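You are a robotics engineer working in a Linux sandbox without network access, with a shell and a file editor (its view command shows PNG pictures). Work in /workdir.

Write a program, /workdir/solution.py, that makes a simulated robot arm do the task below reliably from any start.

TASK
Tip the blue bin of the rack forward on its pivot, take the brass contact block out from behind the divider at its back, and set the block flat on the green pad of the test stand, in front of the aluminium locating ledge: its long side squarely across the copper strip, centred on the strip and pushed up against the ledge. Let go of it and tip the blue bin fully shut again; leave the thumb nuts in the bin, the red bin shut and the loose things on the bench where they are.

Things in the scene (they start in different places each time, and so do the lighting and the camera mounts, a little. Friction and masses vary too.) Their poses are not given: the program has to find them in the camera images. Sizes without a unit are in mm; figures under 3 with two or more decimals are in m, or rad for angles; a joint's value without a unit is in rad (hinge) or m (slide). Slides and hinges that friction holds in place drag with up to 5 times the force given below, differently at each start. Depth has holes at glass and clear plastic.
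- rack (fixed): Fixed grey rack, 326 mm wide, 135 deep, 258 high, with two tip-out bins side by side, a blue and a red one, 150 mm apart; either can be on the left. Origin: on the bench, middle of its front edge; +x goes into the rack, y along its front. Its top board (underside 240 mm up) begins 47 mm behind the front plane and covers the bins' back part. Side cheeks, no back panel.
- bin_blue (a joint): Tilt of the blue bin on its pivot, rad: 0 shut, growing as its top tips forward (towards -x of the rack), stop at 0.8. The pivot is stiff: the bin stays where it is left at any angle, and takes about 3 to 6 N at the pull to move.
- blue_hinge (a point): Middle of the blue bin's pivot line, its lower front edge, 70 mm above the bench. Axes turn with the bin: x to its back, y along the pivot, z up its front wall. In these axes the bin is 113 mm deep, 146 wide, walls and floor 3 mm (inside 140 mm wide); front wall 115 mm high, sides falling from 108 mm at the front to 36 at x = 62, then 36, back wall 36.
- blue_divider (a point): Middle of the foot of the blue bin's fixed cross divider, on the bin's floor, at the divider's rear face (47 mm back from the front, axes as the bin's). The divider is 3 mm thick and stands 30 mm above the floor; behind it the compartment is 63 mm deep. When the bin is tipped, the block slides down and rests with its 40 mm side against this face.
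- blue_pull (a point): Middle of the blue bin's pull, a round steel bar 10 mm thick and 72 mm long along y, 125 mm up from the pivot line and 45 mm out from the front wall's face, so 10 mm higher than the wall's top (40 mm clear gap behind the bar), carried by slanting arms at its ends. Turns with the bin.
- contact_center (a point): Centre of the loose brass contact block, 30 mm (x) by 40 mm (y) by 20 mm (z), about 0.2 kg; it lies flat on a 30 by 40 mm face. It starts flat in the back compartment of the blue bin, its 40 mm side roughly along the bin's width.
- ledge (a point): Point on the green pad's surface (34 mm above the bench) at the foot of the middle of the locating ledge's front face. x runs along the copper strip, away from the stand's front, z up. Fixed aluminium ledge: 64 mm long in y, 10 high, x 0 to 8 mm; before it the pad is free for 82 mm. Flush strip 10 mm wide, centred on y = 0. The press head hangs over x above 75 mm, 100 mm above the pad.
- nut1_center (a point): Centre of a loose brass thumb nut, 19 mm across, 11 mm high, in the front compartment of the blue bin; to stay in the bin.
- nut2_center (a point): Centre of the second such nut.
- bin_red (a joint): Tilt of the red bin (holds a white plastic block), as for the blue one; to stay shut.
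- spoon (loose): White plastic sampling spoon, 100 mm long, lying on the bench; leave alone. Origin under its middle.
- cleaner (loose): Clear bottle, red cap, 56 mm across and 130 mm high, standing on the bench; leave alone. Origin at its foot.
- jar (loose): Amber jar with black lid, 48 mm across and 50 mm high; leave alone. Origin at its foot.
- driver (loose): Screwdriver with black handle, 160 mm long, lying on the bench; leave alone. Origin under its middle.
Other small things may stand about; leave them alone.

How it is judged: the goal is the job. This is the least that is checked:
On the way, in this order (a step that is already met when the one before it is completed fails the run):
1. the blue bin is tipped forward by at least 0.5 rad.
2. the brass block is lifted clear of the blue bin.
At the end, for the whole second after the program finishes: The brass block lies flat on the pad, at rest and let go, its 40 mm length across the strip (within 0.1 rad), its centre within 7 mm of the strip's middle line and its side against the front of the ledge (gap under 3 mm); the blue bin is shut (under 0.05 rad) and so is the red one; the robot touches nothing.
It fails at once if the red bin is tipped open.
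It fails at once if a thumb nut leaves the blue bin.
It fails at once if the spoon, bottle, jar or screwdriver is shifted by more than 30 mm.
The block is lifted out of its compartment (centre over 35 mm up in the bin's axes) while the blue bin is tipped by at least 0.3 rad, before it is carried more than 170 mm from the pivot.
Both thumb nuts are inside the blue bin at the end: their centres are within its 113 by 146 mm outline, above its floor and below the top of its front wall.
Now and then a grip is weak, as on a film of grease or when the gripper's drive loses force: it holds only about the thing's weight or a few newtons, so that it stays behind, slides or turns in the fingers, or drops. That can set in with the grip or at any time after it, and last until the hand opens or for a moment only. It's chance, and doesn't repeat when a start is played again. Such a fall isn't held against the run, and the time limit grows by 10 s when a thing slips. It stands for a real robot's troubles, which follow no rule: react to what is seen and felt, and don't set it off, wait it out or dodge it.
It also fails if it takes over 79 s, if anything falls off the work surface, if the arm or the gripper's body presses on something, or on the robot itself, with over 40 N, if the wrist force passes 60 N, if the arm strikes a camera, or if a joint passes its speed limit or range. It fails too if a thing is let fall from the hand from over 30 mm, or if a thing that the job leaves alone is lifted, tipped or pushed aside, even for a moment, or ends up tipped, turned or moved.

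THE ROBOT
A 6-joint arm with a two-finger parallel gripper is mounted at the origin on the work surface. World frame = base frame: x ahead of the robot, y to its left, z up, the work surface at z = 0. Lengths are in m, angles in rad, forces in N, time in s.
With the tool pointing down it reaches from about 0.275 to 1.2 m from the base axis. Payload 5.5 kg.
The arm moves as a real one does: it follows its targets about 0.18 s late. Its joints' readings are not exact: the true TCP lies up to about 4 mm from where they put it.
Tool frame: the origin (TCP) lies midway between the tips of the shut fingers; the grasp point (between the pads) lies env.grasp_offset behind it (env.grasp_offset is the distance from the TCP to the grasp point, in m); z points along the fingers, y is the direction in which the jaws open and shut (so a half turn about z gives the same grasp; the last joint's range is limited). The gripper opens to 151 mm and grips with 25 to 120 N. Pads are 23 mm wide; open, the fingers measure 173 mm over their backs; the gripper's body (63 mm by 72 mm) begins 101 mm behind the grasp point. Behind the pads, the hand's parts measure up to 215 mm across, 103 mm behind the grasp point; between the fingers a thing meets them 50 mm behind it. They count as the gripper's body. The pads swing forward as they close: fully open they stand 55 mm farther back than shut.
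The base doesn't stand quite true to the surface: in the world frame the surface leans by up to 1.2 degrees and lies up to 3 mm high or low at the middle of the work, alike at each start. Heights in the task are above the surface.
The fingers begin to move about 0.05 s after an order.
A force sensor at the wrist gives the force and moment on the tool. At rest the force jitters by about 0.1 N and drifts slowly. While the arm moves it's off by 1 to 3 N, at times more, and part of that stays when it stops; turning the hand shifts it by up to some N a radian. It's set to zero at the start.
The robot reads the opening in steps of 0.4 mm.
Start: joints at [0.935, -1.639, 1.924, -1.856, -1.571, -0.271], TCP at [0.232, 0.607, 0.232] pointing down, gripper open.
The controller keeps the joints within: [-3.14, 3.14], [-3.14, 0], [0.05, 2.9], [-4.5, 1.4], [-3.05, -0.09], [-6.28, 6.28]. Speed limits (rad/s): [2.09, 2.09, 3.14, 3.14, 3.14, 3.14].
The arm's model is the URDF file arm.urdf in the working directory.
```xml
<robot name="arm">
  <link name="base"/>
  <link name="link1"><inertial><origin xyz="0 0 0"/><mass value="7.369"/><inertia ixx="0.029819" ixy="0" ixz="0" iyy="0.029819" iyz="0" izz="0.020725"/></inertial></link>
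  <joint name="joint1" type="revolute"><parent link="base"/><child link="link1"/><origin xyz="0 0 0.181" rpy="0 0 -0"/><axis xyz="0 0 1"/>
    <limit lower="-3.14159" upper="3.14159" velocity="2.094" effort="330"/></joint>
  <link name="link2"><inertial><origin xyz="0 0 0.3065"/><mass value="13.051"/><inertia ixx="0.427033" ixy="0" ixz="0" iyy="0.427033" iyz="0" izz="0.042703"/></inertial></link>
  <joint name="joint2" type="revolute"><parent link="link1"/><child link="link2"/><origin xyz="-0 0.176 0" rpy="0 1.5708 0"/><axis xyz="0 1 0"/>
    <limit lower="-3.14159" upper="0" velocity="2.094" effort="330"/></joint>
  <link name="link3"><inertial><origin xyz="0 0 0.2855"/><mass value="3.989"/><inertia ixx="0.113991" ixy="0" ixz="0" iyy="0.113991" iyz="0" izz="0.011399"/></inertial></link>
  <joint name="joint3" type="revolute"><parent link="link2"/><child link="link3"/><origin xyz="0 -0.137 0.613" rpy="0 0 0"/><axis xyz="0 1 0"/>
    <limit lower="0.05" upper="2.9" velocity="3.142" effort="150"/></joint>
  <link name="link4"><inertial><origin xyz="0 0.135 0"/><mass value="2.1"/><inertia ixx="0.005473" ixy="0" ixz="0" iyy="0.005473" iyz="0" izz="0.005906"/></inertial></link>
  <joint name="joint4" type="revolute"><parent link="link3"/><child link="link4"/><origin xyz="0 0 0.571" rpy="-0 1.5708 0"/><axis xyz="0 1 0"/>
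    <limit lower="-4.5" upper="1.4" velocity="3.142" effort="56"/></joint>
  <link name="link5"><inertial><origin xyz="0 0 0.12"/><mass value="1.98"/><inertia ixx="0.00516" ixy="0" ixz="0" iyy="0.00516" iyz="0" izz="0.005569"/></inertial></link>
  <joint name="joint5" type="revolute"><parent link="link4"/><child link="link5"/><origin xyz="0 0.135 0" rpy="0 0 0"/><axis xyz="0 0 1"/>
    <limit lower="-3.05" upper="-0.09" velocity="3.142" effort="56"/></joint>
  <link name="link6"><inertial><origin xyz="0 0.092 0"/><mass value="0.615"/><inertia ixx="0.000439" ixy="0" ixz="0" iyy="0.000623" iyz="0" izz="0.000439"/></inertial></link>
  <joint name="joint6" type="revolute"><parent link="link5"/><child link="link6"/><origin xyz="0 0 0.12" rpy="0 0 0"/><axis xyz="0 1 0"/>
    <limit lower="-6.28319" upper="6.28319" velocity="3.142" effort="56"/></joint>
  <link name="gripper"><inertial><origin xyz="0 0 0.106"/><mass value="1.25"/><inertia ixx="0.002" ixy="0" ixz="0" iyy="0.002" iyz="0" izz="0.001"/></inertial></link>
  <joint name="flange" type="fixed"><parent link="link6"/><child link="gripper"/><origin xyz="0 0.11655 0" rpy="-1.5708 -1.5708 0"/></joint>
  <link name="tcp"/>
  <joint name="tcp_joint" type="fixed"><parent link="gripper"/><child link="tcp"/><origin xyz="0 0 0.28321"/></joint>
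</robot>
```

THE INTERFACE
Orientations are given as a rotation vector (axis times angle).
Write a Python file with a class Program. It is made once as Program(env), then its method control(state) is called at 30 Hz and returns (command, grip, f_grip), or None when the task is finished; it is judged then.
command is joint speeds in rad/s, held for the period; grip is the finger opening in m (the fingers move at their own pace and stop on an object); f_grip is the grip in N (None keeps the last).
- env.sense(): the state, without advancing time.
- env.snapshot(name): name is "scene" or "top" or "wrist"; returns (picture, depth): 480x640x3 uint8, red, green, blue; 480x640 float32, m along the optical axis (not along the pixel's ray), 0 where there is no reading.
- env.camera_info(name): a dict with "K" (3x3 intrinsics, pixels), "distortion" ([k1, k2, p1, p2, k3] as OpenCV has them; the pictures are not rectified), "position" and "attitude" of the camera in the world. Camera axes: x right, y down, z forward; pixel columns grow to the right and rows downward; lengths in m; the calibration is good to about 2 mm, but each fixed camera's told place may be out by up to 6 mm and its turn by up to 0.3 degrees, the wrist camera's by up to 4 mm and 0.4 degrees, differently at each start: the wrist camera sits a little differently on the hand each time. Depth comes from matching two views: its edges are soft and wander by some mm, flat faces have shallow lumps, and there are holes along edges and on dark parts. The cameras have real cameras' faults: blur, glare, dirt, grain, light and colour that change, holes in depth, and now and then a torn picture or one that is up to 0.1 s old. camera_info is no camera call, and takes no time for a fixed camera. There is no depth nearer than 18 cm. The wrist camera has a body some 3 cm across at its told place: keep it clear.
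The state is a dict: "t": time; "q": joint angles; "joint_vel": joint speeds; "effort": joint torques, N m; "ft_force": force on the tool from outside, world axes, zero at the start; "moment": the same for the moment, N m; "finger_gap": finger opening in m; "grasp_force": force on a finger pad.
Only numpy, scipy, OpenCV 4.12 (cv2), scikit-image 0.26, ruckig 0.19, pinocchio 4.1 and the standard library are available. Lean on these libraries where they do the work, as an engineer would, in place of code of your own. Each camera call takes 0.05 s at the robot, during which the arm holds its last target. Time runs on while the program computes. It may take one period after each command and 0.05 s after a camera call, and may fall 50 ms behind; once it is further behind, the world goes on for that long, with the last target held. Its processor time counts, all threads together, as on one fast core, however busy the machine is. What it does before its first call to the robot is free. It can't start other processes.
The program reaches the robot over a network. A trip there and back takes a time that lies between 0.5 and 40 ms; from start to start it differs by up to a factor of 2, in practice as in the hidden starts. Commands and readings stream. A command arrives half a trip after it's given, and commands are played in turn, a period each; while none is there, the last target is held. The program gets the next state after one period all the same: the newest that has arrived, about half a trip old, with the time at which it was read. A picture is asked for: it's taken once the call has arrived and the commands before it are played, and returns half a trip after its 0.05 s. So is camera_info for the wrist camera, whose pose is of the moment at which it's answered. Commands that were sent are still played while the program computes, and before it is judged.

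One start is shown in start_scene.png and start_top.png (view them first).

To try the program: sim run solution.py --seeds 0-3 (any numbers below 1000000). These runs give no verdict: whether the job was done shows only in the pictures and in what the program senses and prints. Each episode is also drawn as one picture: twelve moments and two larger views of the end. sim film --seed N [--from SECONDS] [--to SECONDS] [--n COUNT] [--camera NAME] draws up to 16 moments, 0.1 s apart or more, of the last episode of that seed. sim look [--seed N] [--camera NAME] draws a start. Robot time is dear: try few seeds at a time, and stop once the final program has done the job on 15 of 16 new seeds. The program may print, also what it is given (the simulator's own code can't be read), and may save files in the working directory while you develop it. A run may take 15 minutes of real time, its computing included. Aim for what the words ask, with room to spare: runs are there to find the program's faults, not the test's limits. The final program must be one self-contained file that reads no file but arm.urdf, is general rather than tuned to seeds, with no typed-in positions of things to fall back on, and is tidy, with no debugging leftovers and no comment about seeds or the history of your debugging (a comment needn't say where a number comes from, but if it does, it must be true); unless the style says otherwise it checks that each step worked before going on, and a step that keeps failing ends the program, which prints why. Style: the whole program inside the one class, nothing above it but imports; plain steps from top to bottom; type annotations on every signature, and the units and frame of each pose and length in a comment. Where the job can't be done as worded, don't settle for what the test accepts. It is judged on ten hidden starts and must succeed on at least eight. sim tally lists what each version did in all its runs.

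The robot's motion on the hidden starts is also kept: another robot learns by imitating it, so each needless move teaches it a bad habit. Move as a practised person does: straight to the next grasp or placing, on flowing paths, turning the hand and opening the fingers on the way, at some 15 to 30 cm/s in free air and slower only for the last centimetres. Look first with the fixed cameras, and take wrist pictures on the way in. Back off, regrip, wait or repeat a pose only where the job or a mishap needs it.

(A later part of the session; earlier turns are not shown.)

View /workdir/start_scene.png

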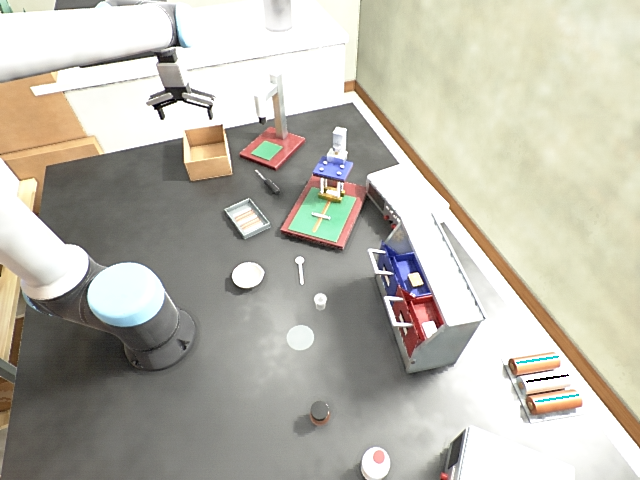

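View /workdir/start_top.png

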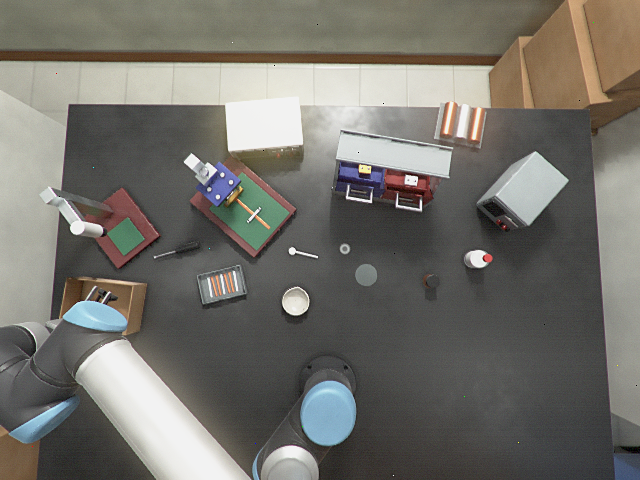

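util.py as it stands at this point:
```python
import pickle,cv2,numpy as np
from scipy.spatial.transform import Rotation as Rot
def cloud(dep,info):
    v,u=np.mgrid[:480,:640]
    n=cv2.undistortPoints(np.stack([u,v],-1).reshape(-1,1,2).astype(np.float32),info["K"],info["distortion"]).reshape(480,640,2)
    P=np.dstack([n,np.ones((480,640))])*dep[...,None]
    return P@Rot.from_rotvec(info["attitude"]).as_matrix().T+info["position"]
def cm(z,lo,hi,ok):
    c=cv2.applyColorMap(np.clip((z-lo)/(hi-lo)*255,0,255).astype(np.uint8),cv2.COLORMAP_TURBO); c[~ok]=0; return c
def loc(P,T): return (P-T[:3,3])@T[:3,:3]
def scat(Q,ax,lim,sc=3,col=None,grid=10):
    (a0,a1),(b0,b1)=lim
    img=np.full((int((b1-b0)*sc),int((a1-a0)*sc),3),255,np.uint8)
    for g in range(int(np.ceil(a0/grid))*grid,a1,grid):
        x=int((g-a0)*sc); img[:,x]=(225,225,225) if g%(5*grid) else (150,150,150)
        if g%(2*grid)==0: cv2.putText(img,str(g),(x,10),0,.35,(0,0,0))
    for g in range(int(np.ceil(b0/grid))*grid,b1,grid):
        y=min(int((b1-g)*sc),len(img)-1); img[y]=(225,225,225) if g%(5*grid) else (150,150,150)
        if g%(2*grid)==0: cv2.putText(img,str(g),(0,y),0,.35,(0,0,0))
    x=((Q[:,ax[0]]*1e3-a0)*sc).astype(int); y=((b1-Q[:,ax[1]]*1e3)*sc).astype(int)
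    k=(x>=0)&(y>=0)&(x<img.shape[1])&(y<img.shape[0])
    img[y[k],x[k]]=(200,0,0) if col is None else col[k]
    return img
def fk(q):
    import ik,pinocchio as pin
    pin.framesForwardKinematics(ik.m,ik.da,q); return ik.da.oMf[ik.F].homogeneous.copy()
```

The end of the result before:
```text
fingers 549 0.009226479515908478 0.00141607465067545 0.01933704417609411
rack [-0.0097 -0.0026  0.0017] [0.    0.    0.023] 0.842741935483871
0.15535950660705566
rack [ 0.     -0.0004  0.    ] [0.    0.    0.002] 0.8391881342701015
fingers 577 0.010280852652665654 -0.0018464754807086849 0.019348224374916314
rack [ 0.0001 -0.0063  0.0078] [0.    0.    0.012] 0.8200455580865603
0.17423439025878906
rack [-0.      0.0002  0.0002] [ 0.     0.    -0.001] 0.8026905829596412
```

```bash
cd /workdir; sim run dev.py --seeds 0-1
```

```text
seed 0: ran (23.17 s, 0.23 s of it while the program computed)
  peaks (forces smoothed over 0.04 s; joint_speed as a share of its limit): {'wrist_N': 58.02, 'joint_speed': 0.36}
  printed:
    fingers 562 0.00925416757453294 0.0014927565217574285 0.019382642315831873
    rack [-0.007  -0.0013  0.002 ] [0.    0.    0.032] 0.8330721003134797
    block [ 0.06071088 -0.0064958 ] 1.5673865484932137 [0.0474745  0.03131789]
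    gap 0.036828 61.39882609684719
    ledge [-0.00592987 -0.01326323] 1.5553983288462219 [0.02578093 0.00952064] 0.0008999979011694467
    pad True 0.004397857055169413
    ledge True -0.014213996599160849
    saved 0
seed 1: ran (24.6 s, 0.23 s of it while the program computed)
  peaks (forces smoothed over 0.04 s; joint_speed as a share of its limit): {'wrist_N': 53.13, 'joint_speed': 0.46}
  printed:
    fingers 560 0.010121772893519884 -0.002336571750526847 0.01873711698487515
    rack [ 0.0012 -0.0068  0.0075] [ 0.  0. -0.] 0.8447000821692687
    block [ 0.06046502 -0.00923617] 1.5757505252678787 [0.05436804 0.03058147]
    gap 0.0372 62.07860473310575
    ledge [-0.00350529 -0.00560103] 1.5899255798783403 [0.06242236 0.00969472] 0.00565174211576024
    pad True 0.003566958808947367
    ledge True -0.01354187151604077
    saved 1
seed 0 drawn, picture: /workdir/pics/film_16_0.png
seed 1 drawn, picture: /workdir/pics/film_16_1.png
2 run
```

View /workdir/pics/film_16_0.png

```bash
cd /workdir; cat > lg.py <<'E'
from util import *
import sys
e=pickle.load(open(f"d/r{sys.argv[1]}.pkl","rb")); t0,t1,st=float(sys.argv[2]),float(sys.argv[3]),int(sys.argv[4]); T=e[sys.argv[5]]
np.set_printoptions(suppress=True,linewidth=200)
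for l in [l for l in e["log"] if t0<=l["t"]<=t1][::st]:
    print(f'{l["t"]:.2f}',(loc(fk(l["qc"])[:3,3],T)*1e3).round(1),(loc(fk(l["q"])[:3,3],T)*1e3).round(1),(l["ft_force"]@T[:3,:3]).round(1),round(l["finger_gap"]*1e3,1),round(l["grasp_force"]))
E
cat > sh.py <<'E'
from util import *
import sys
rows=[]
for k in sys.argv[1:]:
    e=pickle.load(open(f"d/r{k}.pkl","rb")); W=[s for s in e["shots"] if s["name"]=="wrist"]
    a=[];b=[]
    for s in W[:7]:
        a.append(s["im"][60:360,120:500,::-1]); d=s["d"][60:360,120:500]; P=cloud(s["d"],s["info"])[60:360,120:500]
        Q=loc(P,fk(s["qc"])); c=np.median(Q[...,2][100:170,120:260][d[100:170,120:260]>0]) if (d[100:170,120:260]>0).any() else 0
        b.append(cm(-Q[...,2],-c-.02,-c+.07,d>0))
    rows+= [np.hstack(a),np.hstack(b)]
w=max(r.shape[1] for r in rows)
cv2.imwrite("d/v.png",np.vstack([np.pad(r,((0,0),(0,w-r.shape[1]),(0,0))) for r in rows]))
E
python3 sh.py 0 1; python3 lg.py 0 3.5 24 4 hinge
```

View /workdir/d/v.png

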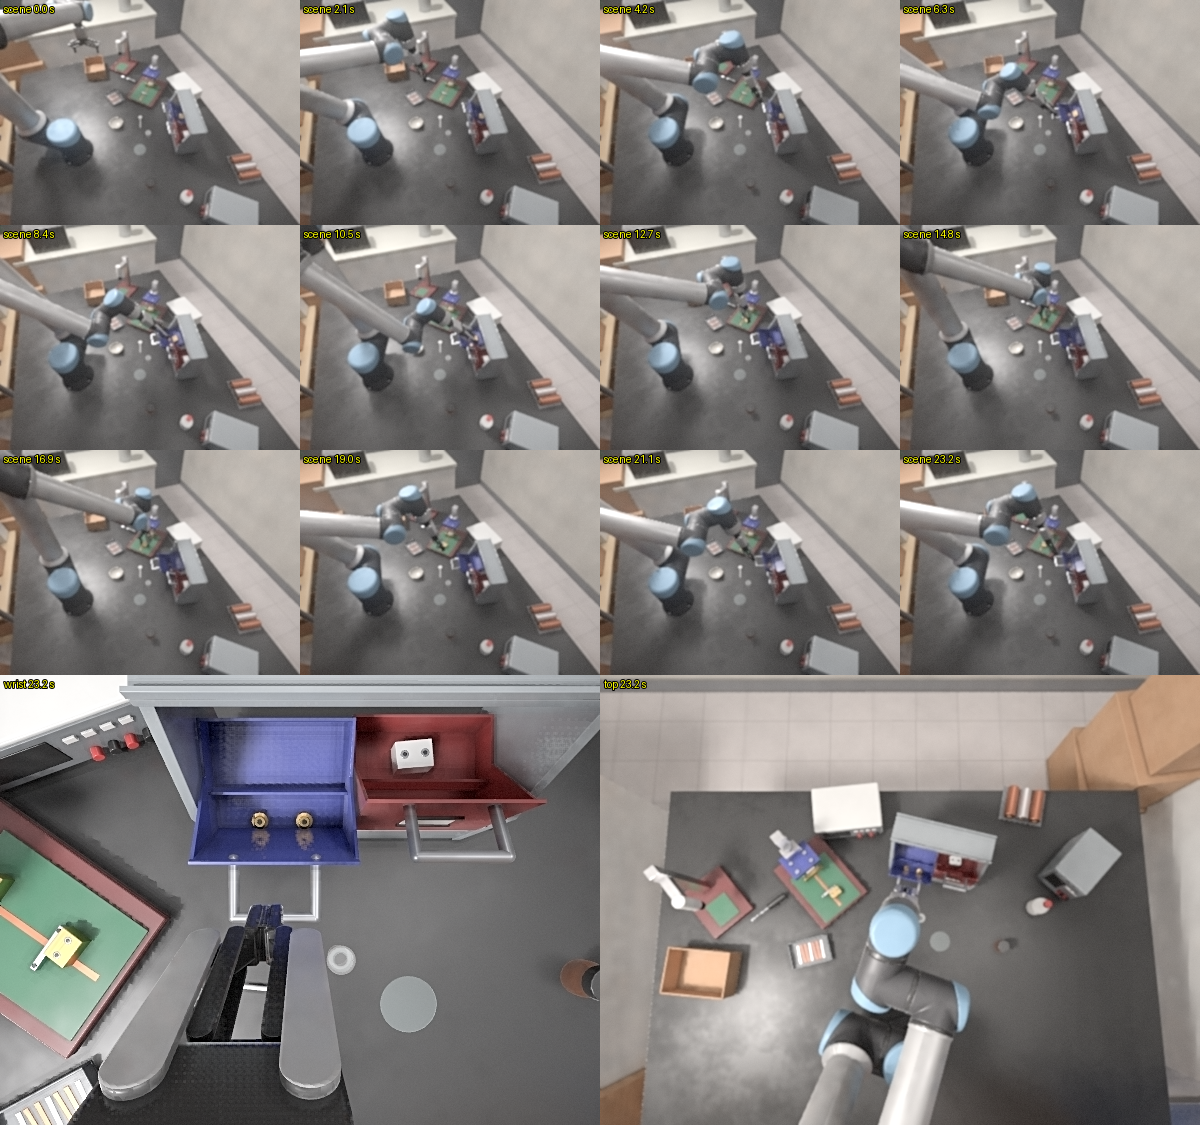

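```text
3.50 [-67.9   3.5 173. ] [-68.9   4.6 172.9] [ 2.8 -2.   0.7] 0.0 0
3.63 [-67.9   3.5 173. ] [-68.2   3.7 173. ] [ 2.3 -2.2  0.4] 0.0 0
3.95 [-66.6   3.3 172.1] [-67.9   3.5 173. ] [ 2.4 -2.   0.8] 0.0 0
4.08 [-58.4   2.6 166.6] [-66.2   3.3 172. ] [ 2.  -2.3  1.2] 0.0 0
4.22 [-43.4   1.3 156.3] [-59.1   2.7 167.4] [ 2.3 -2.4  1.8] 0.0 0
4.35 [-31.1   0.3 145.5] [-46.8   1.7 158.8] [ 2.8 -2.5  0.6] -0.0 0
4.48 [-25.2   0.  135.2] [-35.1   0.6 148.5] [ 2.9 -1.9  0.6] 0.0 0
4.62 [-22.1  -0.  125.3] [-27.7   0.2 138.1] [ 2.9 -2.4  0.7] 0.0 0
4.75 [-21.8  -0.  118.2] [-23.6   0.  128.3] [ 2.9 -2.6  1.1] 0.0 0
4.88 [-25.7   0.  115.1] [-22.7  -0.  120.8] [ 3.2 -2.2  0.8] 0.0 0
5.02 [-32.1  -0.  112.6] [-24.   -0.1 118. ] [10.5 -1.1 12. ] 0.0 5
5.15 [-40.8  -0.  108.7] [-28.9  -0.1 115.8] [ 8.2 -1.3 13.3] 0.0 5
5.28 [-50.1  -0.  103.6] [-36.8  -0.1 112. ] [ 8.6 -1.4 13. ] 0.0 5
5.42 [-59.   -0.   97.7] [-45.8  -0.1 107.2] [ 7.1 -1.  12.1] 0.0 4
5.55 [-67.3  -0.   91.1] [-54.8  -0.1 101.4] [ 6.8 -1.3 13. ] 0.0 4
5.68 [-75.1  -0.   83.8] [-63.4  -0.1  94.9] [ 6.2 -1.2 11.7] 0.0 4
5.82 [-82.1  -0.   75.8] [-71.3  -0.1  87.6] [ 6.  -1.8 11.3] 0.0 4
5.95 [-88.5  -0.   67.3] [-78.6  -0.1  79.7] [ 6.1 -1.6 11.1] 0.0 3
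6.08 [-93.4  -0.   59.6] [-85.2  -0.1  71.3] [ 4.9 -1.2 10.1] 0.0 3
6.22 [-95.5  -0.   56.2] [-90.5  -0.1  63.7] [ 4.4 -2.7  9.9] 0.0 3
6.35 [-95.7  -0.   55.8] [-93.4  -0.1  59.3] [ 6.1 -2.1  8.6] -0.0 4
6.48 [-96.1  -0.   57. ] [-94.3  -0.1  57.9] [ 8.8 -2.   7.1] -0.0 4
6.62 [-99.   -0.   64.4] [-95.   -0.1  58.9] [21.1 -1.8 -3.2] -0.0 7
6.75 [-103.7   -0.    78.3] [-98.   -0.1  64.5] [ 9.1 -2.2 -0.3] -0.0 2
6.88 [-101.7    0.    94.4] [-102.    -0.    75.4] [ 2.4 -2.   1.9] 0.0 0
7.02 [-86.3   0.  109.8] [-100.1    0.    90.4] [ 1.3 -2.2  1.8] 0.0 0
7.15 [-62.7  -0.  117.4] [-88.    0.1 105. ] [ 1.5 -1.4  3.1] 11.5 0
7.28 [-39.3  -0.  118.7] [-67.7  -0.1 114.3] [ 2.  -2.1  2. ] 33.1 0
7.42 [-27.7   0.  119. ] [-46.4  -0.2 117.8] [ 2.  -2.   2.1] 53.2 0
7.55 [-26.2  -0.  119.1] [-33.   -0.1 118.6] [ 3.1 -1.8  1.6] 53.9 0
7.68 [-26.2  -0.  119.1] [-28.   -0.  118.8] [ 2.1 -2.1  1.8] 53.9 0
7.82 [-26.2  -0.  119.1] [-26.7  -0.  119. ] [ 2.2 -1.7  1.7] 53.9 0
8.01 [-25.8  -0.1 118.6] [-26.3   0.  119.1] [ 2.1 -2.   1.9] 53.9 0
8.14 [-20.8  -0.9 113.3] [-25.4  -0.1 118.4] [ 1.6 -2.1  2.3] 53.9 0
8.28 [ -9.2  -2.8 101. ] [-20.9  -0.8 113.9] [ 1.8 -1.8  2.4] 53.9 0
8.41 [ 3.9 -5.  87. ] [-11.2  -2.4 103.8] [ 1.8 -2.3  2.4] 53.9 0
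8.54 [13.5 -6.2 76.7] [ 0.5 -4.4 91.1] [ 2.5 -2.   1.5] 53.9 0
8.68 [19.1 -6.5 70.8] [10.3 -5.7 80.4] [ 2.6 -2.5  1.1] 53.9 0
8.81 [23.6 -6.5 65.9] [17.  -6.3 73. ] [ 2.5 -2.   1.4] 53.9 0
8.94 [28.2 -6.5 61. ] [22.2 -6.5 67.5] [ 1.9 -2.4  1.7] 53.9 0
9.07 [32.7 -6.5 56.2] [26.9 -6.5 62.5] [ 2.  -2.4  2.1] 53.9 0
9.21 [37.2 -6.5 51.3] [31.5 -6.5 57.6] [ 1.9 -2.7  1.5] 53.9 0
9.34 [40.6 -6.5 47.7] [35.9 -6.5 52.8] [ 2.5 -1.9  1.7] 53.9 0
9.47 [41.7 -6.5 46.5] [39.3 -6.5 49. ] [ 2.5 -2.2  1.8] 53.9 0
9.61 [41.8 -6.5 46.4] [41.  -6.5 47.2] [ 2.6 -2.2  1.9] 53.9 0
9.74 [41.8 -6.5 46.4] [41.6 -6.5 46.6] [ 1.9 -2.2  1.8] 53.9 0
9.88 [41.8 -6.5 46.4] [41.7 -6.5 46.6] [-8.  -1.9 11.5] 37.9 44
10.01 [41.8 -6.5 46.4] [41.8 -6.5 46.6] [-6.7 -2.4  9.7] 36.8 61
10.14 [41.8 -6.5 46.4] [41.8 -6.5 46.7] [-7.  -2.2  9.8] 36.8 61
10.28 [41.7 -6.5 46.5] [41.8 -6.5 46.7] [-6.7 -2.4  9.8] 36.8 61
10.41 [40.  -6.5 48.5] [41.6 -6.5 46.8] [ 3.6 -2.   1.8] 36.8 61
10.54 [34.7 -6.5 54.6] [40.  -6.6 48.6] [ 5.1 -2.2  0.8] 36.8 62
10.68 [27.8 -6.5 62.5] [35.7 -6.5 53.5] [ 4.4 -2.3  1. ] 36.8 62
10.81 [20.7 -6.5 70.7] [29.4 -6.5 60.5] [ 2.9 -2.7  0.1] 36.8 62
10.94 [10.8 -6.5 81.7] [22.2 -6.5 68.5] [ 3.  -2.4 -0.9] 36.8 62
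11.07 [-4.6 -6.5 98.4] [12.6 -6.6 79.1] [ 2.7 -2.  -1.7] 36.8 62
11.21 [-22.7  -6.5 117.8] [-1.2 -6.6 94.4] [ 2.  -1.4 -1.4] 36.8 62
11.34 [-40.9  -6.5 137.3] [-17.9  -6.6 112.8] [ 2.1 -2.  -0.8] 36.8 62
11.47 [-58.7  -5.8 155.5] [-35.6  -6.7 132. ] [ 2.4 -2.3 -1.9] 36.8 62
11.61 [-74.2   0.5 163.4] [-53.1  -5.5 149.4] [ 1.  -3.   0.1] 36.8 62
11.74 [-86.7  14.  158. ] [-68.8   0.  158.2] [ 1.8 -3.9  0.2] 36.8 62
11.88 [-98.2  29.5 149. ] [-81.9  11.4 156.7] [ 1.3 -3.4 -0.5] 36.8 62
12.01 [-108.    47.9  138.5] [-93.7  26.1 149.8] [ 2.5 -3.  -1. ] 36.8 62
12.14 [-114.    72.3  125. ] [-103.8   44.   140.5] [ 3.4 -2.6 -0.8] 36.8 62
12.28 [-118.2   99.5  110.1] [-111.    66.6  128.2] [ 2.5 -1.4 -1.2] 36.8 62
12.41 [-122.3  126.9   95.1] [-116.2   92.4  114. ] [ 1.6 -1.2 -1.6] 36.8 62
12.54 [-126.4  154.3   80. ] [-120.6  119.4   99.2] [ 2.3 -0.6 -1.1] 36.8 62
12.68 [-130.5  181.7   65. ] [-124.8  146.6   84.3] [ 1.9 -1.7 -1.9] 36.8 62
12.81 [-134.6  209.1   50. ] [-128.9  173.9   69.4] [ 1.6 -0.7 -1.7] 36.8 62
12.94 [-138.7  236.4   35. ] [-133.   201.3   54.4] [ 2.  -1.1 -1.9] 36.8 62
13.07 [-142.1  259.1   22.5] [-137.1  228.3   39.6] [ 2.5  0.3 -2.2] 36.8 62
13.21 [-143.5  268.5   17.4] [-140.6  250.9   27. ] [ 2.1  0.8 -2.5] 36.8 62
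13.34 [-143.6  269.2   17. ] [-142.8  263.4   19.9] [ 1.8  0.9 -2.6] 36.8 62
13.47 [-143.6  269.2   17. ] [-143.5  267.7   17.6] [ 1.   0.1 -2.3] 36.8 62
13.61 [-143.6  269.2   17. ] [-143.7  268.8   17. ] [ 1.3  0.  -2.2] 36.8 62
13.80 [-143.5  269.1   16.7] [-143.8  269.1   16.8] [ 1.2 -0.4 -2.1] 36.8 62
13.93 [-142.8  268.3   12.9] [-143.6  269.    16.3] [ 1.1 -0.1 -1.7] 36.8 62
14.07 [-141.2  266.3    4.2] [-142.9  268.3   13. ] [ 1.2  0.4 -1.3] 36.8 62
14.20 [-139.3  264.    -6. ] [-141.6  266.7    5.8] [ 1.3  0.  -1.8] 36.8 62
14.33 [-137.4  261.7  -16.2] [-139.8  264.6   -3.6] [ 1.3 -0.1 -1.8] 36.8 62
14.47 [-135.8  259.8  -24.9] [-138.   262.3  -13.6] [ 1.6 -0.2 -2. ] 36.8 62
14.60 [-135.2  259.1  -29.2] [-136.6  260.4  -22.2] [ 1.3 -0.  -2.5] 36.8 62
14.73 [-135.1  259.   -31.1] [-135.8  259.4  -27.6] [ 1.4 -0.4 -2.3] 36.8 62
14.87 [-135.1  259.   -32.7] [-135.5  259.   -30.4] [ 1.2 -0.3 -2.5] 36.8 62
15.00 [-135.1  259.   -34.3] [-135.4  259.   -32.3] [ 1.2 -0.4 -2.3] 36.8 62
15.13 [-135.1  259.   -34.5] [-134.4  259.4  -32.9] [-1.6 -1.4 18.2] 36.8 64
15.27 [-135.1  259.   -33.5] [-133.9  259.6  -32.9] [-1.2 -1.3 18.7] 36.8 64
15.40 [-135.1  259.   -32.4] [-134.2  259.5  -32.7] [2.3 0.3 5.5] 36.8 62
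15.53 [-135.1  259.   -32.2] [-134.9  259.1  -32.6] [ 1.4 -0.3 -0.6] 36.8 62
15.67 [-135.   259.1  -32.2] [-135.3  259.   -32.5] [ 1.4 -0.3 -2.3] 36.8 62
15.80 [-134.5  259.8  -32.2] [-135.2  259.1  -32.4] [ 1.3 -0.3 -2.2] 36.8 62
15.93 [-133.6  260.9  -32.2] [-134.8  259.6  -32.4] [ 1.4 -0.2 -2.1] 36.8 62
16.07 [-132.6  262.2  -32.2] [-134.   260.6  -32.4] [ 1.6 -0.4 -2.3] 36.8 62
16.20 [-131.6  263.4  -32.2] [-133.1  261.8  -32.4] [ 1.4 -0.4 -2.4] 36.8 62
16.33 [-131.2  264.   -32.2] [-132.7  262.2  -32.6] [-12.  -15.4  16.8] 36.8 64
16.47 [-131.7  263.4  -32.2] [-132.6  262.3  -32.6] [-16.9 -20.6  23.5] 36.8 65
16.60 [-132.5  262.4  -32.2] [-132.6  262.2  -32.6] [-10.1 -14.6  14. ] 36.8 64
16.73 [-132.8  262.   -32.2] [-132.8  262.   -32.5] [-2.5 -6.   2.9] 36.8 62
16.87 [-132.8  262.   -32.2] [-133.   261.9  -32.5] [1.4 0.  0.1] 43.2 0
17.00 [-132.8  262.   -32.2] [-132.7  262.   -32.2] [ 1.4 -0.4  0.2] 59.9 0
17.19 [-132.8  262.   -32.2] [-132.8  262.   -32.2] [ 1.4 -0.3  0.1] 59.9 0
17.32 [-132.9  261.9  -29.8] [-132.8  262.   -32.1] [ 1.3 -0.3 -0.4] 59.9 0
17.46 [-133.2  261.4  -19.7] [-133.   261.8  -29.7] [ 1.3 -0.2 -1. ] 59.9 0
17.59 [-134.   259.2   -4.4] [-133.3  261.4  -21.4] [ 1.3  0.4 -1. ] 59.9 0
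17.73 [-136.   249.8   11. ] [-133.8  259.1   -8. ] [ 1.1  0.5 -0.3] 59.9 0
17.86 [-139.1  233.8   25.9] [-135.4  251.1    7. ] [ 2.2  1.2 -0.4] 58.4 0
17.99 [-142.4  216.6   40.8] [-138.1  237.3   22.1] [ 1.2  0.4 -0.3] 37.6 0
18.12 [-145.7  199.4   55.6] [-141.2  221.    37.1] [ 1.7 -0.7 -0.2] 16.4 0
18.26 [-149.   182.3   70.5] [-144.5  204.1   51.9] [ 2.  -1.2  0.1] 0.0 0
18.39 [-152.3  165.1   85.3] [-147.8  187.    66.8] [ 2.4 -0.6  1.3] 0.0 0
18.52 [-155.6  147.9  100.1] [-151.1  169.8   81.6] [ 2.2 -1.6  0.5] -0.0 0
18.66 [-158.5  128.9  112. ] [-154.4  152.5   96.2] [ 2.8 -1.3  0.3] -0.0 0
18.79 [-160.1  103.   112.7] [-157.1  133.4  108. ] [ 2.8 -0.9  2.5] -0.0 0
18.93 [-160.6   71.7  104.6] [-158.8  108.9  111.2] [ 3.  -1.1  1.8] -0.0 0
19.06 [-161.    39.7   95.4] [-159.8   79.3  106.3] [ 2.3 -2.2  1.6] -0.0 0
19.19 [-160.4   12.6   86.2] [-160.5   48.3   98. ] [ 1.5 -2.4  1.7] 0.0 0
19.32 [-157.1    1.    77. ] [-160.2   21.7   88.8] [ 2.1 -3.7  0.6] 0.0 0
19.46 [-151.9   -0.    67.8] [-157.5    6.8   79.4] [ 1.6 -3.   0.9] 0.0 0
19.59 [-146.5   -0.    58.6] [-152.9    1.7   70.4] [ 2.3 -2.   0.9] 0.0 0
19.73 [-141.1   -0.    49.4] [-147.8    0.4   61.2] [ 2.  -2.2  1.3] 0.0 0
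19.86 [-135.4   -0.    41.3] [-142.4    0.1   52. ] [ 2.3 -2.5  0.9] 0.0 0
19.99 [-128.6    0.    39.7] [-136.8    0.    44.1] [ 2.7 -2.   0.8] 0.0 0
20.12 [-122.1   -0.    46.2] [-130.6    0.    41.4] [ 2.4 -2.3  0.5] 0.0 0
20.26 [-116.4   -0.    55.1] [-124.9    0.    44.7] [-23.   -2.8   5.6] 0.0 10
20.39 [-114.7   -0.    57.8] [-120.8    0.1   50. ] [-42.8  -3.3  19.8] 0.0 17
20.52 [-113.5   -0.    63.6] [-117.3    0.1   55.2] [-31.7  -3.3  14.6] 0.0 13
20.66 [-110.5   -0.    76.9] [-115.     0.1   61.4] [-0.  -2.3 -7. ] -0.0 3
20.79 [-107.    -0.    92.5] [-112.2    0.1   72.6] [-0.4 -2.4 -6.4] -0.0 3
20.93 [-103.5   -0.   108.1] [-108.8    0.1   87. ] [-3.2 -2.5 -4.2] -0.0 3
21.06 [-100.1   -0.   123.7] [-104.3   -0.   103.6] [ 2.7 -2.6  1. ] 0.0 0
21.19 [-96.6  -0.  139.3] [-100.8   -0.   119.3] [ 3.  -2.1  1.4] -0.0 0
21.32 [-93.5  -0.  153.3] [-97.4  -0.  134.8] [ 2.8 -2.2  1. ] 0.0 0
21.46 [-91.9  -0.  160.2] [-94.3  -0.  148.7] [ 2.6 -1.9  1.3] 0.0 0
21.59 [-91.7   0.  161.2] [-92.4  -0.  157.2] [ 2.8 -2.   1.3] 0.0 0
21.73 [-91.7   0.  161.2] [-91.8  -0.  160.2] [ 2.8 -2.   1.3] 0.0 0
```

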